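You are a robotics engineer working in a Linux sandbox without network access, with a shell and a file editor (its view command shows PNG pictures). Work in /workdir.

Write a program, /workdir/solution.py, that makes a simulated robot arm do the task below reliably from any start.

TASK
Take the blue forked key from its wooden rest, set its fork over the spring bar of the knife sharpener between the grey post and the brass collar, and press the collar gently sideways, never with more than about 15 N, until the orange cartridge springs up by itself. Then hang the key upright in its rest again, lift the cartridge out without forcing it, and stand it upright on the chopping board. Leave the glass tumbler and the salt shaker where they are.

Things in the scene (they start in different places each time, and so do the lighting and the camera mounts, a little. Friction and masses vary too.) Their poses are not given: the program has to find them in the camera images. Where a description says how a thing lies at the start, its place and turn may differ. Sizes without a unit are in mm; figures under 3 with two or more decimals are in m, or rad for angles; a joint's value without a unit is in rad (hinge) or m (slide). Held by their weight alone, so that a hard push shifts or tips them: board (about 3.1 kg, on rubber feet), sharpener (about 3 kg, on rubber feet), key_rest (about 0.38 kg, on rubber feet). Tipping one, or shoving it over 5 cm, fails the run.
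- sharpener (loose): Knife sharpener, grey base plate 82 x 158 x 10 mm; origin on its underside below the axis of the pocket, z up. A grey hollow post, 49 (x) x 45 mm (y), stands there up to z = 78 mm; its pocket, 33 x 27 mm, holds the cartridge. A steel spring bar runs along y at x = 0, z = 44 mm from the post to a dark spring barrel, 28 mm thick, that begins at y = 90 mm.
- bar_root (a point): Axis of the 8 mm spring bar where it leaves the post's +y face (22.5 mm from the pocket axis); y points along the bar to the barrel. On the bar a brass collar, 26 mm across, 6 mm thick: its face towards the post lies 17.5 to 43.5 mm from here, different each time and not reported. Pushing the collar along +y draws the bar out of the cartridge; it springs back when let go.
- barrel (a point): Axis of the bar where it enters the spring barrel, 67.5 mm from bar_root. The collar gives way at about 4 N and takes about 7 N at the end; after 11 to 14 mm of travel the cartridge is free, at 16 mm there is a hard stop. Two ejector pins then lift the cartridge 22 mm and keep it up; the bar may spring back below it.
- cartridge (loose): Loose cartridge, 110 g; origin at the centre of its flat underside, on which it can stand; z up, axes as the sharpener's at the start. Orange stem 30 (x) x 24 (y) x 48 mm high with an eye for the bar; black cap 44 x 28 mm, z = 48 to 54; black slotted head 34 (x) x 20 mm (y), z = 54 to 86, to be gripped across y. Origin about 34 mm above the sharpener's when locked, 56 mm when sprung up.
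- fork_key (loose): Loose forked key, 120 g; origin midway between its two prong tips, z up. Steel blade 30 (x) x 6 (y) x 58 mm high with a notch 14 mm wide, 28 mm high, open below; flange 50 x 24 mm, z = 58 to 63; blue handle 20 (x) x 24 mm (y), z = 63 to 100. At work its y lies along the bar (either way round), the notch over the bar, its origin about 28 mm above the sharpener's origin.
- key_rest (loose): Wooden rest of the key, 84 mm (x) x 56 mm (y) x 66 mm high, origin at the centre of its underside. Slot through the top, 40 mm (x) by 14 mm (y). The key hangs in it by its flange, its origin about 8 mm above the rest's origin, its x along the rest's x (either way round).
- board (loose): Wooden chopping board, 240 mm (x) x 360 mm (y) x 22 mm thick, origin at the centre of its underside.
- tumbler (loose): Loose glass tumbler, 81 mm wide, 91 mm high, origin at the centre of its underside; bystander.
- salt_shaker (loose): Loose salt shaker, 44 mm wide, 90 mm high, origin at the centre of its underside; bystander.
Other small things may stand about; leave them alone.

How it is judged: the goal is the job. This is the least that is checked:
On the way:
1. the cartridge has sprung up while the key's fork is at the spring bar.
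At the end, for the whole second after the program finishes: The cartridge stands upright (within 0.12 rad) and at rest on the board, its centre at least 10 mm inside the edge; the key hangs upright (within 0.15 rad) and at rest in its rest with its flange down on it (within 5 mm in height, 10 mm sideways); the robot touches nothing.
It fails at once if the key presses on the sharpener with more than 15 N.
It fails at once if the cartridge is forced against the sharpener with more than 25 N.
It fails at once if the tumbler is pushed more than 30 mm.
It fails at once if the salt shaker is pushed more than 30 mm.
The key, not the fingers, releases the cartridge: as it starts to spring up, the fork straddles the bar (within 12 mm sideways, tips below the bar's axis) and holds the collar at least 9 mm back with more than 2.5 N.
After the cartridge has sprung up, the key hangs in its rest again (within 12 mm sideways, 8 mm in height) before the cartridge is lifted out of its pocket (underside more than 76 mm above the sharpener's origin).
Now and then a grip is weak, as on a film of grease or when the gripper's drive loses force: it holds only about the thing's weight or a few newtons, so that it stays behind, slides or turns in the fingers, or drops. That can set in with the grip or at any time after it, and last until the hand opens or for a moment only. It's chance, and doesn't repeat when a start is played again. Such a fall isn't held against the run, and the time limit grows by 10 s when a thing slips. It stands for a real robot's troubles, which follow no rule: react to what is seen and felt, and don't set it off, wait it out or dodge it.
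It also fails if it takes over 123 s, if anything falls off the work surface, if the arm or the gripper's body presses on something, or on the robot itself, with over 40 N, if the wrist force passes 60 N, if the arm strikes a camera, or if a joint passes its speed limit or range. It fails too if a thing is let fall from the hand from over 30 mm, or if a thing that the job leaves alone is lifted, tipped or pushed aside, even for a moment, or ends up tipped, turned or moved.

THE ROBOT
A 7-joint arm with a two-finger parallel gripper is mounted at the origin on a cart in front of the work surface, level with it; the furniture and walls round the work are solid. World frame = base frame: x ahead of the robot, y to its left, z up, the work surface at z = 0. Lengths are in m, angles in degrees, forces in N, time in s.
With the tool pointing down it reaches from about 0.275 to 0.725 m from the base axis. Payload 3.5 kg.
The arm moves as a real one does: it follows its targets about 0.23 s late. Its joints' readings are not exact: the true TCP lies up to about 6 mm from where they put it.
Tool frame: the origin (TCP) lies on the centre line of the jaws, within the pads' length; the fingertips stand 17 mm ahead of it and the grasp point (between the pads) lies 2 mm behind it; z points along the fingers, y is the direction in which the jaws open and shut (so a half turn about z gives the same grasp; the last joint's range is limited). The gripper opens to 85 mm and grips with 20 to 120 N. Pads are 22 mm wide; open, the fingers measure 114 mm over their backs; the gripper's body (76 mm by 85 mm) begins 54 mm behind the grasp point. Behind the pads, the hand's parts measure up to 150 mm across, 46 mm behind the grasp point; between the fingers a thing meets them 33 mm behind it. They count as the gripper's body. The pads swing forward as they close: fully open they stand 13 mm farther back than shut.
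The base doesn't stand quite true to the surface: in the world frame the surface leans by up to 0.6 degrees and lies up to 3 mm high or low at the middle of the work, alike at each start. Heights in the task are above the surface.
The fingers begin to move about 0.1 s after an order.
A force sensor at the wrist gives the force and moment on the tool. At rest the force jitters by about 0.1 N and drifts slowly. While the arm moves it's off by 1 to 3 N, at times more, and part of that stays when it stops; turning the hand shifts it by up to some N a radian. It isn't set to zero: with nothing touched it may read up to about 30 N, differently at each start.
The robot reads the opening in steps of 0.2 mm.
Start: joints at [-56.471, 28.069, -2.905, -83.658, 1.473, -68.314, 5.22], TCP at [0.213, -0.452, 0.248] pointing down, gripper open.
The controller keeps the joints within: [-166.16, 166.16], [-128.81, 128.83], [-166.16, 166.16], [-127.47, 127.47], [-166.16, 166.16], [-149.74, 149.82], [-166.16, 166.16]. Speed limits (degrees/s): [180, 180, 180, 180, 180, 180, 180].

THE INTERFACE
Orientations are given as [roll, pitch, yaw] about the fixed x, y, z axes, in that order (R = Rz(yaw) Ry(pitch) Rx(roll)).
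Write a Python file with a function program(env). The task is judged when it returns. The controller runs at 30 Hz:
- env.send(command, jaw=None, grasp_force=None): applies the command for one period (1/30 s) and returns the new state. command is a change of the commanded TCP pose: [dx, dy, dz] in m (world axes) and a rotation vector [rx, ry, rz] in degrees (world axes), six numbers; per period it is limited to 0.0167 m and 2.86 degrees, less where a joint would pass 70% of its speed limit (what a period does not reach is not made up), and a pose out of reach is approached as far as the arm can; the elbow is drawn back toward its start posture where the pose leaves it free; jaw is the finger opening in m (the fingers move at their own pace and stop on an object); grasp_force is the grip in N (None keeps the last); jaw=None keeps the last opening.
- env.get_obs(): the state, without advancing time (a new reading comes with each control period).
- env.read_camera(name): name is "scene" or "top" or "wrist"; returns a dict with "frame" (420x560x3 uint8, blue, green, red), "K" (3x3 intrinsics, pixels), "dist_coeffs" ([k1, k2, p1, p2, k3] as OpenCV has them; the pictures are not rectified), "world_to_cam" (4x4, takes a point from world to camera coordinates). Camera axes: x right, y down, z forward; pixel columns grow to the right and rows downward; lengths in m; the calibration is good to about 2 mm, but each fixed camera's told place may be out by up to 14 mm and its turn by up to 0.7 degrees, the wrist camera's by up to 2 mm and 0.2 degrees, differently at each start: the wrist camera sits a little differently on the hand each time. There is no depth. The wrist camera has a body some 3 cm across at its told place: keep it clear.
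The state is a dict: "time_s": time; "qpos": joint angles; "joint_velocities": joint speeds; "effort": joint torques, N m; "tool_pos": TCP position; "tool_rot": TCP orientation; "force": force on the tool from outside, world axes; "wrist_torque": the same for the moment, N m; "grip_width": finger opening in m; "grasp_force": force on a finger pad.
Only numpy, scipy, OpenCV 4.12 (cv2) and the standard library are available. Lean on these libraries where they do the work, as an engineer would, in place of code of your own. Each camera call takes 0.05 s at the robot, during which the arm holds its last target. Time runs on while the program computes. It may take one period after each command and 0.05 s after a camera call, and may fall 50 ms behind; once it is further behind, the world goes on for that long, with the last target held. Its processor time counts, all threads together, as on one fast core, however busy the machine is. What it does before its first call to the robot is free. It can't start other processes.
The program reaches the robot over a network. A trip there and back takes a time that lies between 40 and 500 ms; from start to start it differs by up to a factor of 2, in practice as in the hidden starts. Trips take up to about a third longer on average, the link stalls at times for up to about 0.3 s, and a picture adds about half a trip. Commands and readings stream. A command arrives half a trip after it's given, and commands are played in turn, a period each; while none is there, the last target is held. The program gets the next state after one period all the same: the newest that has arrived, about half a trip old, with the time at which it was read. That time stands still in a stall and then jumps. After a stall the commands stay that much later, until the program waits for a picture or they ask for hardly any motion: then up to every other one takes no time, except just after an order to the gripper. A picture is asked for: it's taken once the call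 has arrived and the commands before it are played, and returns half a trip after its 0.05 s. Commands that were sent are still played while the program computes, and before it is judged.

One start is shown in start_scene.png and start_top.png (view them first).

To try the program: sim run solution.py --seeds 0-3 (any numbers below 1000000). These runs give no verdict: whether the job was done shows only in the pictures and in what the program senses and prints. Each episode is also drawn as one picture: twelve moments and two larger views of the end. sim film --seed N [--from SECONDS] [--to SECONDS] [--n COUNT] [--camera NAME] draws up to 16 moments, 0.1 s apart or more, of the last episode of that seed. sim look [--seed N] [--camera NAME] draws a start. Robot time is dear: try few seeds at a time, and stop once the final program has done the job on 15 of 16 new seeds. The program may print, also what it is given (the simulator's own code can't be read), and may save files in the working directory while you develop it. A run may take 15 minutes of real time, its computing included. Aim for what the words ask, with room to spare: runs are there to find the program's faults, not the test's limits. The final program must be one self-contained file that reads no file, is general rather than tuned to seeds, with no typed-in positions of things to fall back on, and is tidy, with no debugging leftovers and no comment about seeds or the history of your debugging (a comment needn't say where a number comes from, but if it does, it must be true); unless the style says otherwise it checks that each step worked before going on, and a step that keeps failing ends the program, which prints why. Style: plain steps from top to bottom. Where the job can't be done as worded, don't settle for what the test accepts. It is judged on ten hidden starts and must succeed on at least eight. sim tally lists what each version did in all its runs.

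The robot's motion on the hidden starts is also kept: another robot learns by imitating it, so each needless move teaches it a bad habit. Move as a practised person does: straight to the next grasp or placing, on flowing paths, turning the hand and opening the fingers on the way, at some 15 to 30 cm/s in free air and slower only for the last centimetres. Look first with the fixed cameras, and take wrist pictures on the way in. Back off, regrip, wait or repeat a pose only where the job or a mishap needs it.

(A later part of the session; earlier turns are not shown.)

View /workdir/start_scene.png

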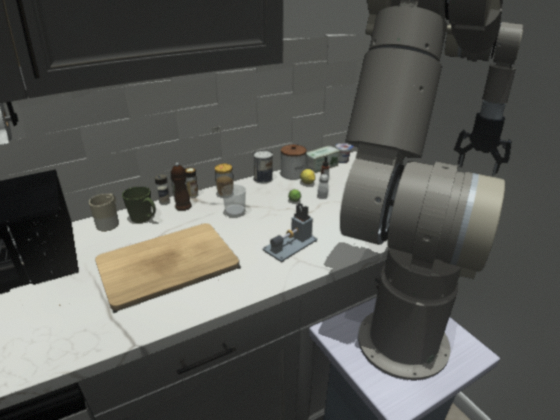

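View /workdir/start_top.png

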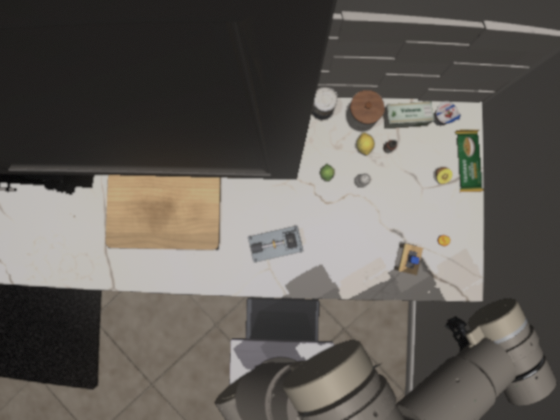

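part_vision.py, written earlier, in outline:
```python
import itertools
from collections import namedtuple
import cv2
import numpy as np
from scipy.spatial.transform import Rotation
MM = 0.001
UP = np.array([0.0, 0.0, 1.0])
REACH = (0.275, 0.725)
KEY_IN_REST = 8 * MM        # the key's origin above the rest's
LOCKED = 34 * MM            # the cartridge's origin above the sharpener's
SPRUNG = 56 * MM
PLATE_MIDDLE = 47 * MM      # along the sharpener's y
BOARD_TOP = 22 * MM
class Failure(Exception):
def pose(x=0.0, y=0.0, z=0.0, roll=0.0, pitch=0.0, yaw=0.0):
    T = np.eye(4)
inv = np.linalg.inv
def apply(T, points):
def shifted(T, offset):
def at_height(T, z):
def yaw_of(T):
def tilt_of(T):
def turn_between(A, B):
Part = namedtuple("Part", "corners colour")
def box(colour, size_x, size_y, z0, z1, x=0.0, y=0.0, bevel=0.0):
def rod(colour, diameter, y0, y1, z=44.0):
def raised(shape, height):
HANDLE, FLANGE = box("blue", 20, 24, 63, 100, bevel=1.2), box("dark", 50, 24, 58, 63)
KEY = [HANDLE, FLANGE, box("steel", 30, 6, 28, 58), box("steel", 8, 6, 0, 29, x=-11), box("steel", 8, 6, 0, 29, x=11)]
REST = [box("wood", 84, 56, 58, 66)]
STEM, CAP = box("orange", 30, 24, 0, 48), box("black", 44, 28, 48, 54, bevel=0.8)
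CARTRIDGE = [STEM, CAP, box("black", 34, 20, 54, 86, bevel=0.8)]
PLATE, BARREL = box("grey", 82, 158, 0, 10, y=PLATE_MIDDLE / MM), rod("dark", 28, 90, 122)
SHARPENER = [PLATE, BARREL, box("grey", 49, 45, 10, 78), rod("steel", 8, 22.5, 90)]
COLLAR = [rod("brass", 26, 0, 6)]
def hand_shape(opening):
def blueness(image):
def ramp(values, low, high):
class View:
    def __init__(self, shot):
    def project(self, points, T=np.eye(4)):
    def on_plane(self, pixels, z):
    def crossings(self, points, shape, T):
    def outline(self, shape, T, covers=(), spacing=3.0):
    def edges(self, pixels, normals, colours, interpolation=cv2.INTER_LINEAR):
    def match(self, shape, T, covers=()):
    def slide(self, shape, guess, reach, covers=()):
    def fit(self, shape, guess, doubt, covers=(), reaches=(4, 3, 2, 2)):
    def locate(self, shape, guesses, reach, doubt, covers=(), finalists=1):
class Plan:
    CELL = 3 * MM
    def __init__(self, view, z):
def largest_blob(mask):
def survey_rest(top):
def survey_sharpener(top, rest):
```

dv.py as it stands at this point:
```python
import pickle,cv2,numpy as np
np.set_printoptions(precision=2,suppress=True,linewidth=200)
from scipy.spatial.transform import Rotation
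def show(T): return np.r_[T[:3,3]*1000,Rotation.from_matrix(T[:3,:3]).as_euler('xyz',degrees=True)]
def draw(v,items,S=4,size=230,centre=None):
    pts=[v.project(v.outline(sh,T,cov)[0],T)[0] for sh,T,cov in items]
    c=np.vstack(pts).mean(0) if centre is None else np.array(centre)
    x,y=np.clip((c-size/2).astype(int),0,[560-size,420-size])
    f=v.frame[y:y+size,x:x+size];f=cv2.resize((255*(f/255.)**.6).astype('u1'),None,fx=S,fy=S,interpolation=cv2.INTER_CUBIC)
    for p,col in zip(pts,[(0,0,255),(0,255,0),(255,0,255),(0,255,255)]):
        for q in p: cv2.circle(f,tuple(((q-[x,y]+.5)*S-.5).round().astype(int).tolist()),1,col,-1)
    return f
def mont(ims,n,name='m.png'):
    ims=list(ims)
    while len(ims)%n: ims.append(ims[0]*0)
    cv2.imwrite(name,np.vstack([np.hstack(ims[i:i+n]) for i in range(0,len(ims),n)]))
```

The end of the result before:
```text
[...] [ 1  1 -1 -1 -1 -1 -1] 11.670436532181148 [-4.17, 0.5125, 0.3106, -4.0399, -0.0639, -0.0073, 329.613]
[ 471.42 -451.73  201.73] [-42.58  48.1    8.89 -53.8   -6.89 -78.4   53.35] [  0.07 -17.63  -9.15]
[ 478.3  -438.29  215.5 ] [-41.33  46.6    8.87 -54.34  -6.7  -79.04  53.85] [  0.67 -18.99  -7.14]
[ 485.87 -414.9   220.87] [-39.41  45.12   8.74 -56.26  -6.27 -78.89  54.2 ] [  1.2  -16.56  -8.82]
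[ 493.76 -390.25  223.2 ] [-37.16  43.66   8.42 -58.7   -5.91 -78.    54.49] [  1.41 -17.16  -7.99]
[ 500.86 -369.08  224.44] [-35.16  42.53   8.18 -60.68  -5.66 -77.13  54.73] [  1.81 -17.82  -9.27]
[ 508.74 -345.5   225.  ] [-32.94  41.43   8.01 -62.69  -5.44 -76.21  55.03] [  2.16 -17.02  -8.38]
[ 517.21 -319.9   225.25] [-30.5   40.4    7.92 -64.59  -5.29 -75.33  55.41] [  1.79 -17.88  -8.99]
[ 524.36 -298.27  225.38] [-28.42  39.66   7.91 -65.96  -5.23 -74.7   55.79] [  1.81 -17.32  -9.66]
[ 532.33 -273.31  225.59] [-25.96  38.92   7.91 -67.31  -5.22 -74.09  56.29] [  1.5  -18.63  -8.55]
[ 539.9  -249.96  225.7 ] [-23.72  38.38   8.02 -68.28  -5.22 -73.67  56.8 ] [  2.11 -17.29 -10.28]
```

```bash
cd /workdir; cat > t.py <<'E'
from part_vision import *
from dv import *
d=pickle.load(open('data/start0.pkl','rb'))
g=lambda f:(255*(f/255.)**.5).astype('u1')
a=cv2.resize(g(d['scene']['frame'][0:150,0:380]),None,fx=4,fy=4,interpolation=cv2.INTER_CUBIC)
b=cv2.resize(g(d['top']['frame'][0:220,0:380]),None,fx=4,fy=4,interpolation=cv2.INTER_CUBIC)
cv2.imwrite('m.png',np.vstack([a,b]))
log,pics=pickle.load(open('data/run1.pkl','rb'))
for c,o,j in log[-3:]:print(o['time_s'],c+[.213,-.452,.248],o['tool_pos']*1000,o['qpos'],o['force'])
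E
python3 t.py
cat > kin.py <<'E'
from part_vision import *
from dv import *
from scipy.optimize import least_squares
import glob
O=[]
for f in glob.glob('data/run*.pkl'):
    O+=[o for c,o,j in pickle.load(open(f,'rb'))[0][::10]]
# orientation conventions, then link offsets by linear least squares
def rots(q,S):
    R=np.eye(3);out=[R]
    for i,a in enumerate(q*S):
        R=R@(pose(yaw=a) if i%2==0 else pose(pitch=a))[:3,:3];out.append(R)
    return out
best=[]
for sg in itertools.product((1,-1),repeat=3):
    S=np.array([1,1,sg[0],-1,sg[1],-1,sg[2]])
    E=Rotation.from_matrix([rots(o['qpos'],S)[-1].T@pose(0,0,0,*o['tool_rot'])[:3,:3] for o in O]);m=E.mean()
    best.append((np.degrees((E*m.inv()).magnitude().max()),S,m.as_euler('xyz',degrees=True)))
b=min(best,key=lambda b:b[0]);print(b);S=b[1]
cols=[(0,2),(1,0),(1,1),(2,2),(3,0),(3,1),(4,0),(4,2),(5,0),(5,1),(6,0),(6,2)]
A=np.vstack([np.array([rots(o['qpos'],S)[i][:,k] for i,k in cols]).T for o in O]);y=np.concatenate([o['tool_pos'] for o in O])
x=np.linalg.lstsq(A,y)[0];print(dict(zip(cols,x.round(4))),abs(A@x-y).max())
E
python3 kin.py
```

View /workdir/m.png

```text
6.8167 [ 0.57 -0.15  0.22] [ 539.9  -249.96  225.7 ] [-23.72  38.38   8.02 -68.28  -5.22 -73.67  56.8 ] [  2.11 -17.29 -10.28]
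6.8333 [ 0.57 -0.15  0.22] [ 541.24 -245.9   225.67] [-23.35  38.3    8.06 -68.41  -5.22 -73.61  56.89] [  1.98 -17.13 -10.34]
6.8667 [ 0.57 -0.15  0.22] [ 543.97 -237.72  225.62] [-22.6   38.16   8.14 -68.67  -5.22 -73.51  57.08] [  3.   -16.82  -9.11]
(np.float64(6.247592653937735e-14), array([ 1,  1,  1, -1,  1, -1,  1]), array([  0.,   0., 180.]))
{(0, 2): np.float64(0.3447), (1, 0): np.float64(-0.0), (1, 1): np.float64(0.1194), (2, 2): np.float64(0.4167), (3, 0): np.float64(-0.0), (3, 1): np.float64(-0.0993), (4, 0): np.float64(-0.0), (4, 2): np.float64(0.3311), (5, 0): np.float64(0.0), (5, 1): np.float64(-0.0761), (6, 0): np.float64(0.0), (6, 2): np.float64(0.3441)} 1.1102230246251565e-15
```

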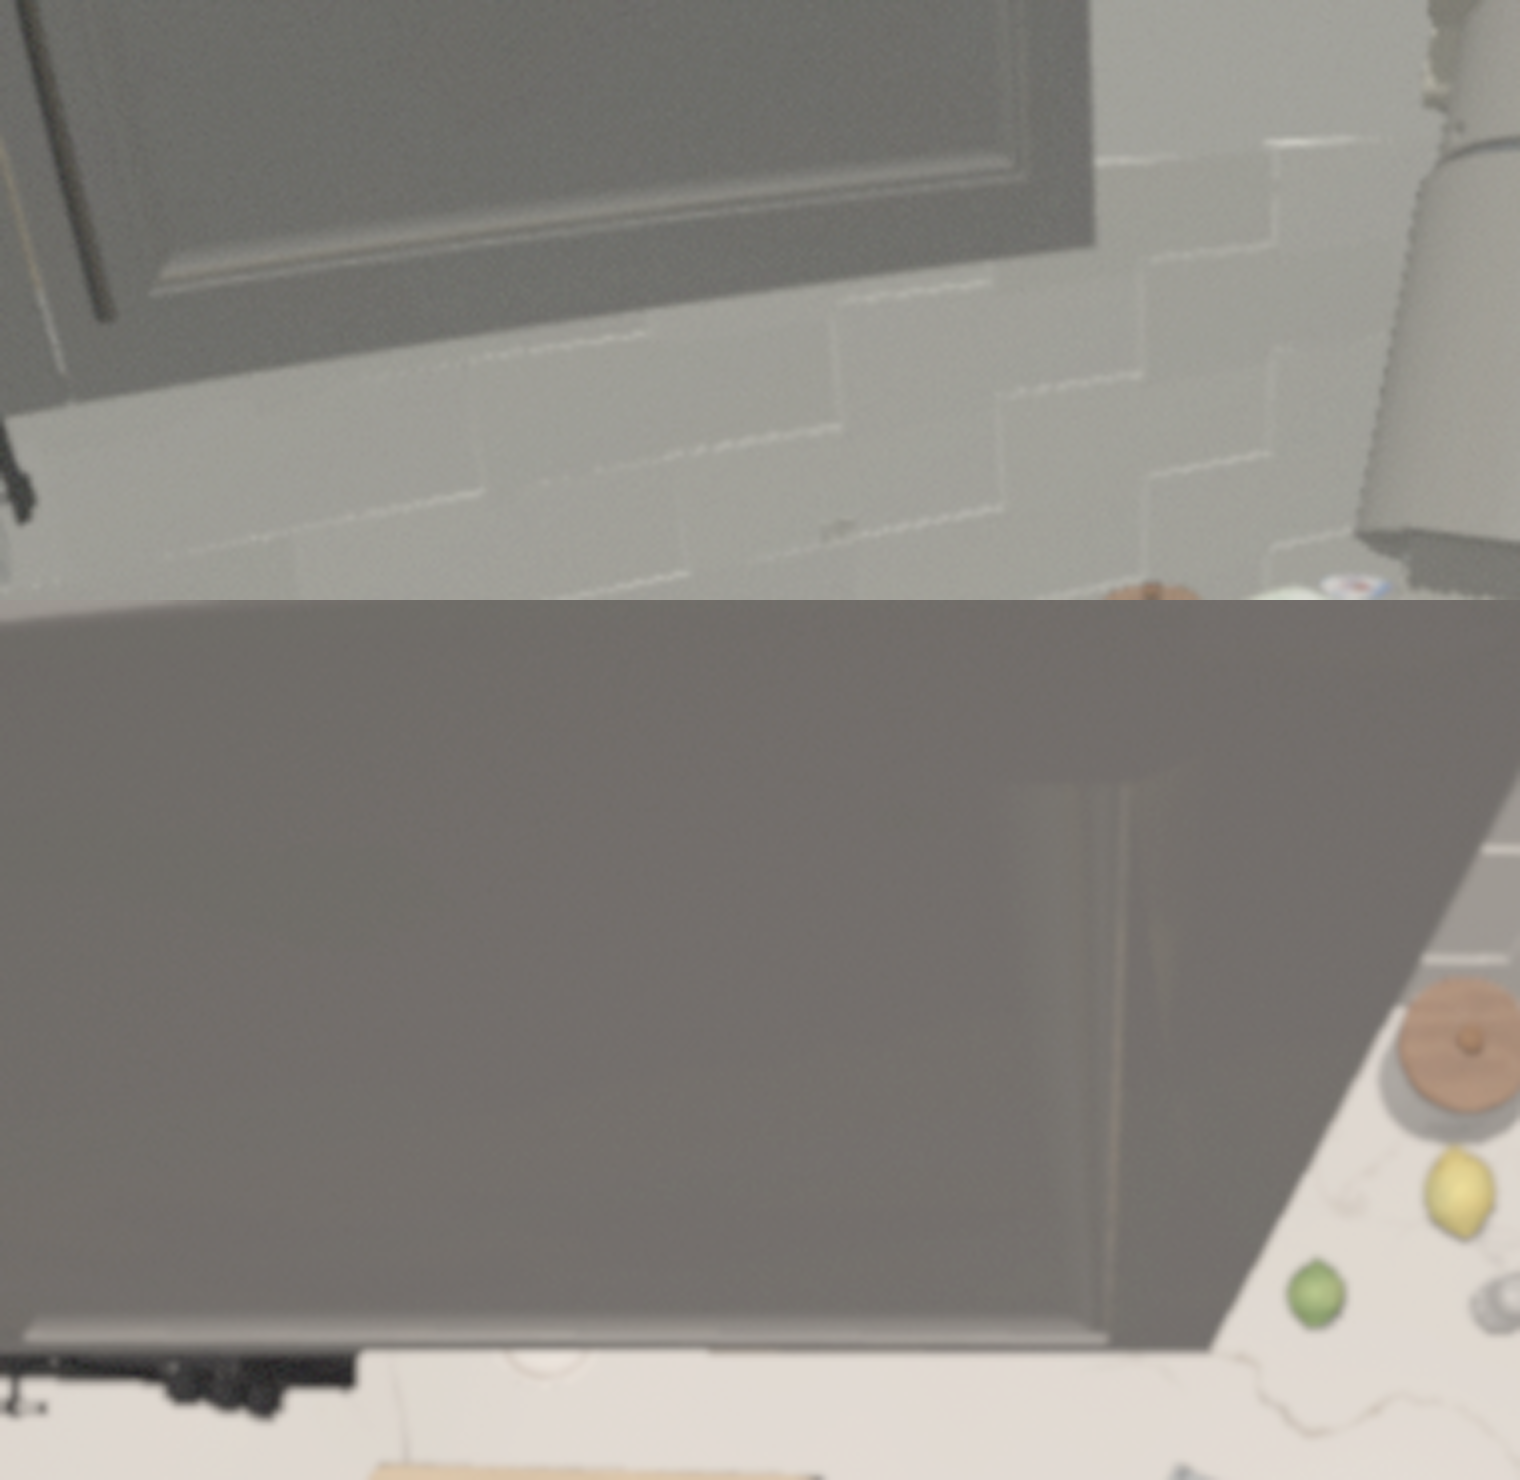

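```bash
cd /workdir; cat > t.py <<'E'
from part_vision import *
from dv import *
d=pickle.load(open('data/start0.pkl','rb'))
s,t=View(d['scene']),View(d['top'])
for z in np.arange(.44,.58,.02): print(z,s.on_plane([(273.4,60.9),(17,100)],z).ravel()*1000,t.on_plane([(302.1,187.1)],z)*1000)
for k in range(4):
    log,pics=pickle.load(open(f'data/run{k}.pkl','rb'));t=View(pics[1][1])
    g=t.smooth.mean(2);m=largest_blob(g<.5*np.percentile(g,90))
    m=cv2.connectedComponents((g<.5*np.percentile(g,90)).astype('u1'))[1];m=m==m[100,200]
    m[:,:150]=0;m[215:]=0;m[:140]=0
    r,c=np.nonzero(m);i=(r*1.5+c).argmax();print(k,t.camera[:3,3]*1000,c[i],r[i],t.on_plane([(c[i]+.7,r[i]+.7)],.5)*1000)
log,pics=pickle.load(open('data/run1.pkl','rb'))
t=View(pics[1][1]);r=survey_rest(t);print(show(survey_sharpener(t,r)))
E
python3 t.py; sim film --seed 1 --from 6.9 --to 7.2 --n 2 --camera top; python3 -c "
import cv2
f=cv2.imread('pics/film_6_1.png')[675:,600:];cv2.imwrite('m.png',cv2.resize(f[130:330,250:470],None,fx=5,fy=5,interpolation=cv2.INTER_CUBIC))"
```

View /workdir/m.png

```text
0.44 [ 889.36 -212.14  440.    925.62  617.96  440.  ] [[600.07 -20.44 440.  ]]
0.46 [ 790.81 -154.47  460.    824.32  612.62  460.  ] [[597.7  -19.14 460.  ]]
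0.48000000000000004 [692.26 -96.8  480.   723.02 607.28 480.  ] [[595.33 -17.85 480.  ]]
0.5 [593.71 -39.12 500.   621.71 601.94 500.  ] [[592.96 -16.56 500.  ]]
0.52 [495.16  18.55 520.   520.41 596.6  520.  ] [[590.6  -15.26 520.  ]]
0.54 [396.61  76.22 540.   419.11 591.26 540.  ] [[588.23 -13.97 540.  ]]
0.56 [298.06 133.9  560.   317.81 585.92 560.  ] [[585.86 -12.68 560.  ]]
0 [ 489.54   39.94 1373.82] 300 187 [[591.78 -13.78 500.  ]]
1 [ 479.49   32.23 1362.94] 559 214 [[ 495.09 -560.91  500.  ]]
2 [ 486.9    21.06 1394.07] 559 214 [[ 514.05 -594.79  500.  ]]
3 [ 472.54   21.01 1400.75] 291 180 [[592.68 -12.18 500.  ]]
[ 580.28 -175.16    0.      0.      0.     23.1 ]
picture: /workdir/pics/part_0_1.png
```

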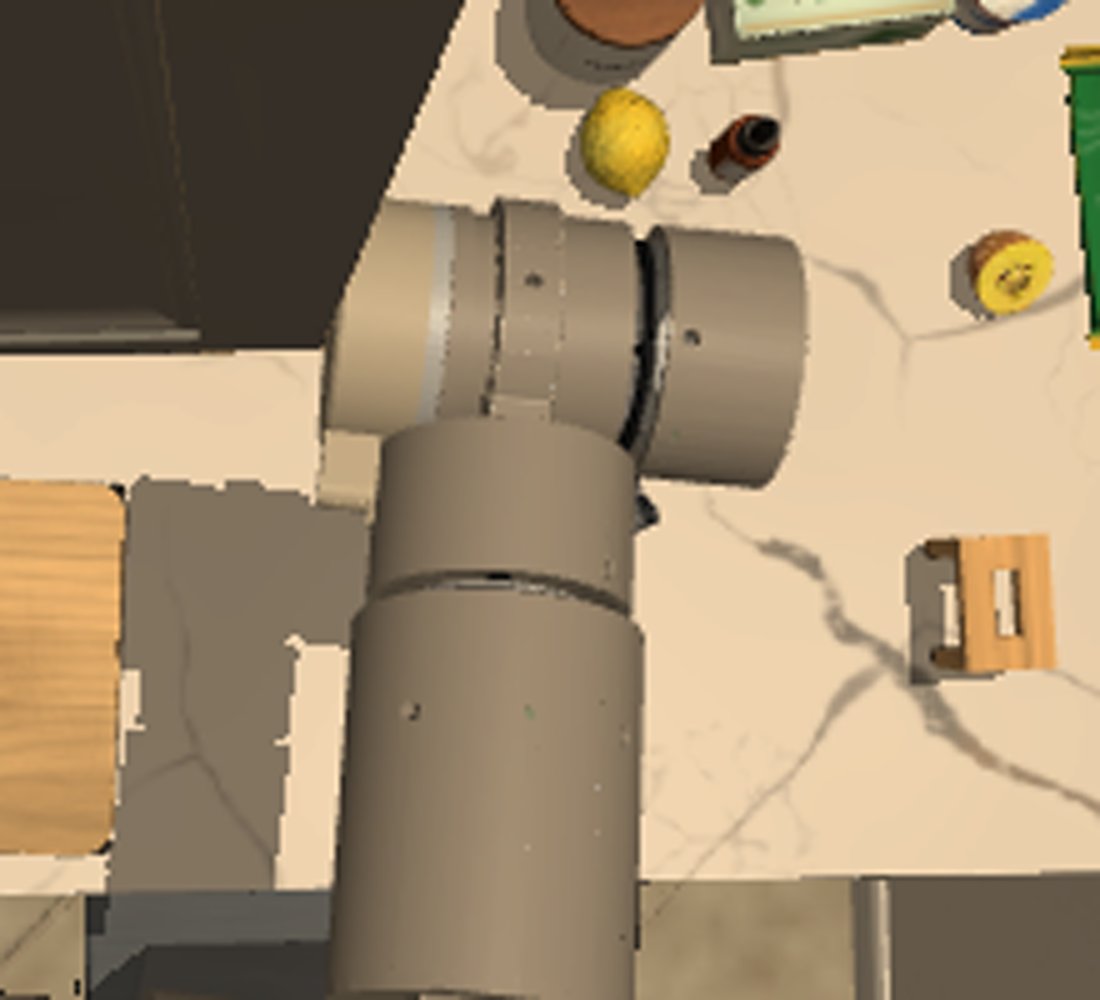

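```bash
cd /workdir; for s in $(seq 36 59); do sim look --seed $s --camera top; done >/dev/null; ls pics | grep look | wc -l
cat > t.py <<'E'
from part_vision import *
from dv import *
import time
c=pickle.load(open('data/start0.pkl','rb'))['top']
ims=[]
def overhead(top):
    grey = top.smooth.mean(2)
    floor=cv2.dilate(grey,np.ones((61,121)))
    dark = grey < 0.45*np.percentile(grey,90)
    m=largest_blob(cv2.morphologyEx(dark.astype(np.uint8), cv2.MORPH_OPEN, np.ones((81, 141)),borderValue=0))
    return m,np.median(grey[60:150,50:280])/np.percentile(grey,90),np.percentile(grey[30:165,50:280],99.9)/np.percentile(grey,90)
for i in range(6,66):
    c['frame']=cv2.imread(f'pics/look_{i}.png');v=View(c);t=time.process_time();m,a,b=overhead(v);print(i,round(a,2),round(b,2),end='; ')
    f=v.frame.copy();f[m,2]=160;ims.append(cv2.resize(f,(200,150)))
    try:
        r=survey_rest(v);s=survey_sharpener(v,r);b=survey_board(v,s[:3,3])
        if i>41:print(show(r)[[0,1,5]],show(s)[[0,1,5]],b)
    except Failure as e:print(e)
mont(ims,10)
E
python3 t.py
```

View /workdir/m.png

```text
65
6 0.26 0.32; 7 0.22 0.24; 8 0.18 0.23; 9 0.24 0.27; 10 0.19 0.21; 11 0.17 0.2; 12 0.19 0.27; 13 0.17 0.2; 14 0.19 0.22; 15 0.18 0.2; 16 0.27 0.31; 17 0.21 0.24; 18 0.18 0.2; 19 0.26 0.31; 20 0.28 0.31; 21 0.17 0.27; 22 0.18 0.19; 23 0.19 0.26; 24 0.26 0.28; 25 0.21 0.25; 26 0.35 0.54; 27 0.16 0.45; 28 0.2 0.49; 29 0.24 0.31; 30 0.14 0.16; 31 0.24 0.3; 32 0.23 0.27; 33 0.18 0.2; 34 0.19 0.21; 35 0.24 0.27; 36 0.19 0.24; 37 0.16 0.18; 38 0.16 0.2; 39 0.19 0.46; 40 0.19 0.28; 41 0.2 0.28; 42 0.19 0.24; [ 391.16 -334.57   -3.3 ] [ 443.62 -197.55   -4.66] [0.44 0.25 0.02]
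43 0.17 0.21; [ 552.23 -327.96    7.31] [468.95 -78.37   9.47] [0.47 0.32 0.02]
44 0.16 0.22; [ 428.14 -324.82  -17.84] [500.3  -29.99   6.86] [0.48 0.35 0.02]
45 0.22 0.25; [ 573.93 -283.85    7.43] [457.39 -16.52  -9.65] [0.48 0.34 0.02]
46 0.2 0.25; [ 434.45 -364.93  -19.42] [ 454.99 -167.96  -24.31] [0.47 0.18 0.02]
47 0.23 0.37; [ 542.07 -348.1    16.41] [ 536.43 -115.09   16.42] [0.46 0.31 0.02]
48 0.2 0.27; [ 350.85 -424.56   19.17] [ 427.68 -185.38    8.48] [0.43 0.28 0.02]
49 0.21 0.46; [ 474.9  -338.99   19.27] [ 492.01 -141.24   18.12] [0.49 0.31 0.02]
50 0.24 0.26; [ 555.94 -333.47   -3.41] [ 482.89 -225.66   24.64] [0.48 0.25 0.02]
51 0.22 0.24; [ 558.37 -342.83   18.35] [ 498.13 -167.71   16.76] [0.47 0.27 0.02]
52 0.2 0.23; [ 426.5  -305.37    0.13] [ 609.35 -260.53    6.73] [0.49 0.32 0.02]
53 0.21 0.24; [ 551.24 -377.32   14.6 ] [ 651.45 -210.88  -19.  ] [0.49 0.15 0.02]
54 0.2 0.25; [ 471.82 -308.16  -17.52] [ 435.15 -190.72   11.33] [0.44 0.37 0.02]
55 0.22 0.27; [ 497.08 -364.22    2.92] [493.57 -13.41   5.19] [0.48 0.27 0.02]
56 0.23 0.51; [ 566.07 -363.18   -5.61] [ 604.92 -199.49   23.6 ] [0.49 0.35 0.02]
57 0.21 0.24; [ 574.99 -392.84    9.86] [ 517.9  -157.07  -15.46] [0.5  0.16 0.02]
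58 0.29 0.36; [ 578.54 -271.52   -0.64] [ 436.77 -177.12  -24.7 ] [0.49 0.23 0.02]
59 0.23 0.24; [ 506.24 -225.62  -10.3 ] [ 471.35 -108.84   21.39] [0.48 0.18 0.02]
60 0.19 0.28; [ 477.82 -221.08    9.55] [491.01  18.76   3.85] [0.49 0.37 0.02]
61 0.15 0.17; [ 465.8  -297.26    6.51] [ 558.74 -112.93  -12.47] [0.48 0.29 0.02]
62 0.25 0.45; [ 471.65 -387.82    6.2 ] [537.8  -63.85  13.3 ] [0.5  0.27 0.02]
63 0.21 0.24; [ 507.88 -445.87   -2.37] [ 531.04 -191.59   -9.22] [0.46 0.14 0.02]
64 0.25 0.48; [ 497.35 -268.2   -12.27] [494.84 -15.17 -15.75] [0.5  0.27 0.02]
65 0.19 0.25; [ 475.55 -293.56    9.7 ] [ 453.63 -125.32   -5.38] [0.45 0.3  0.02]
```

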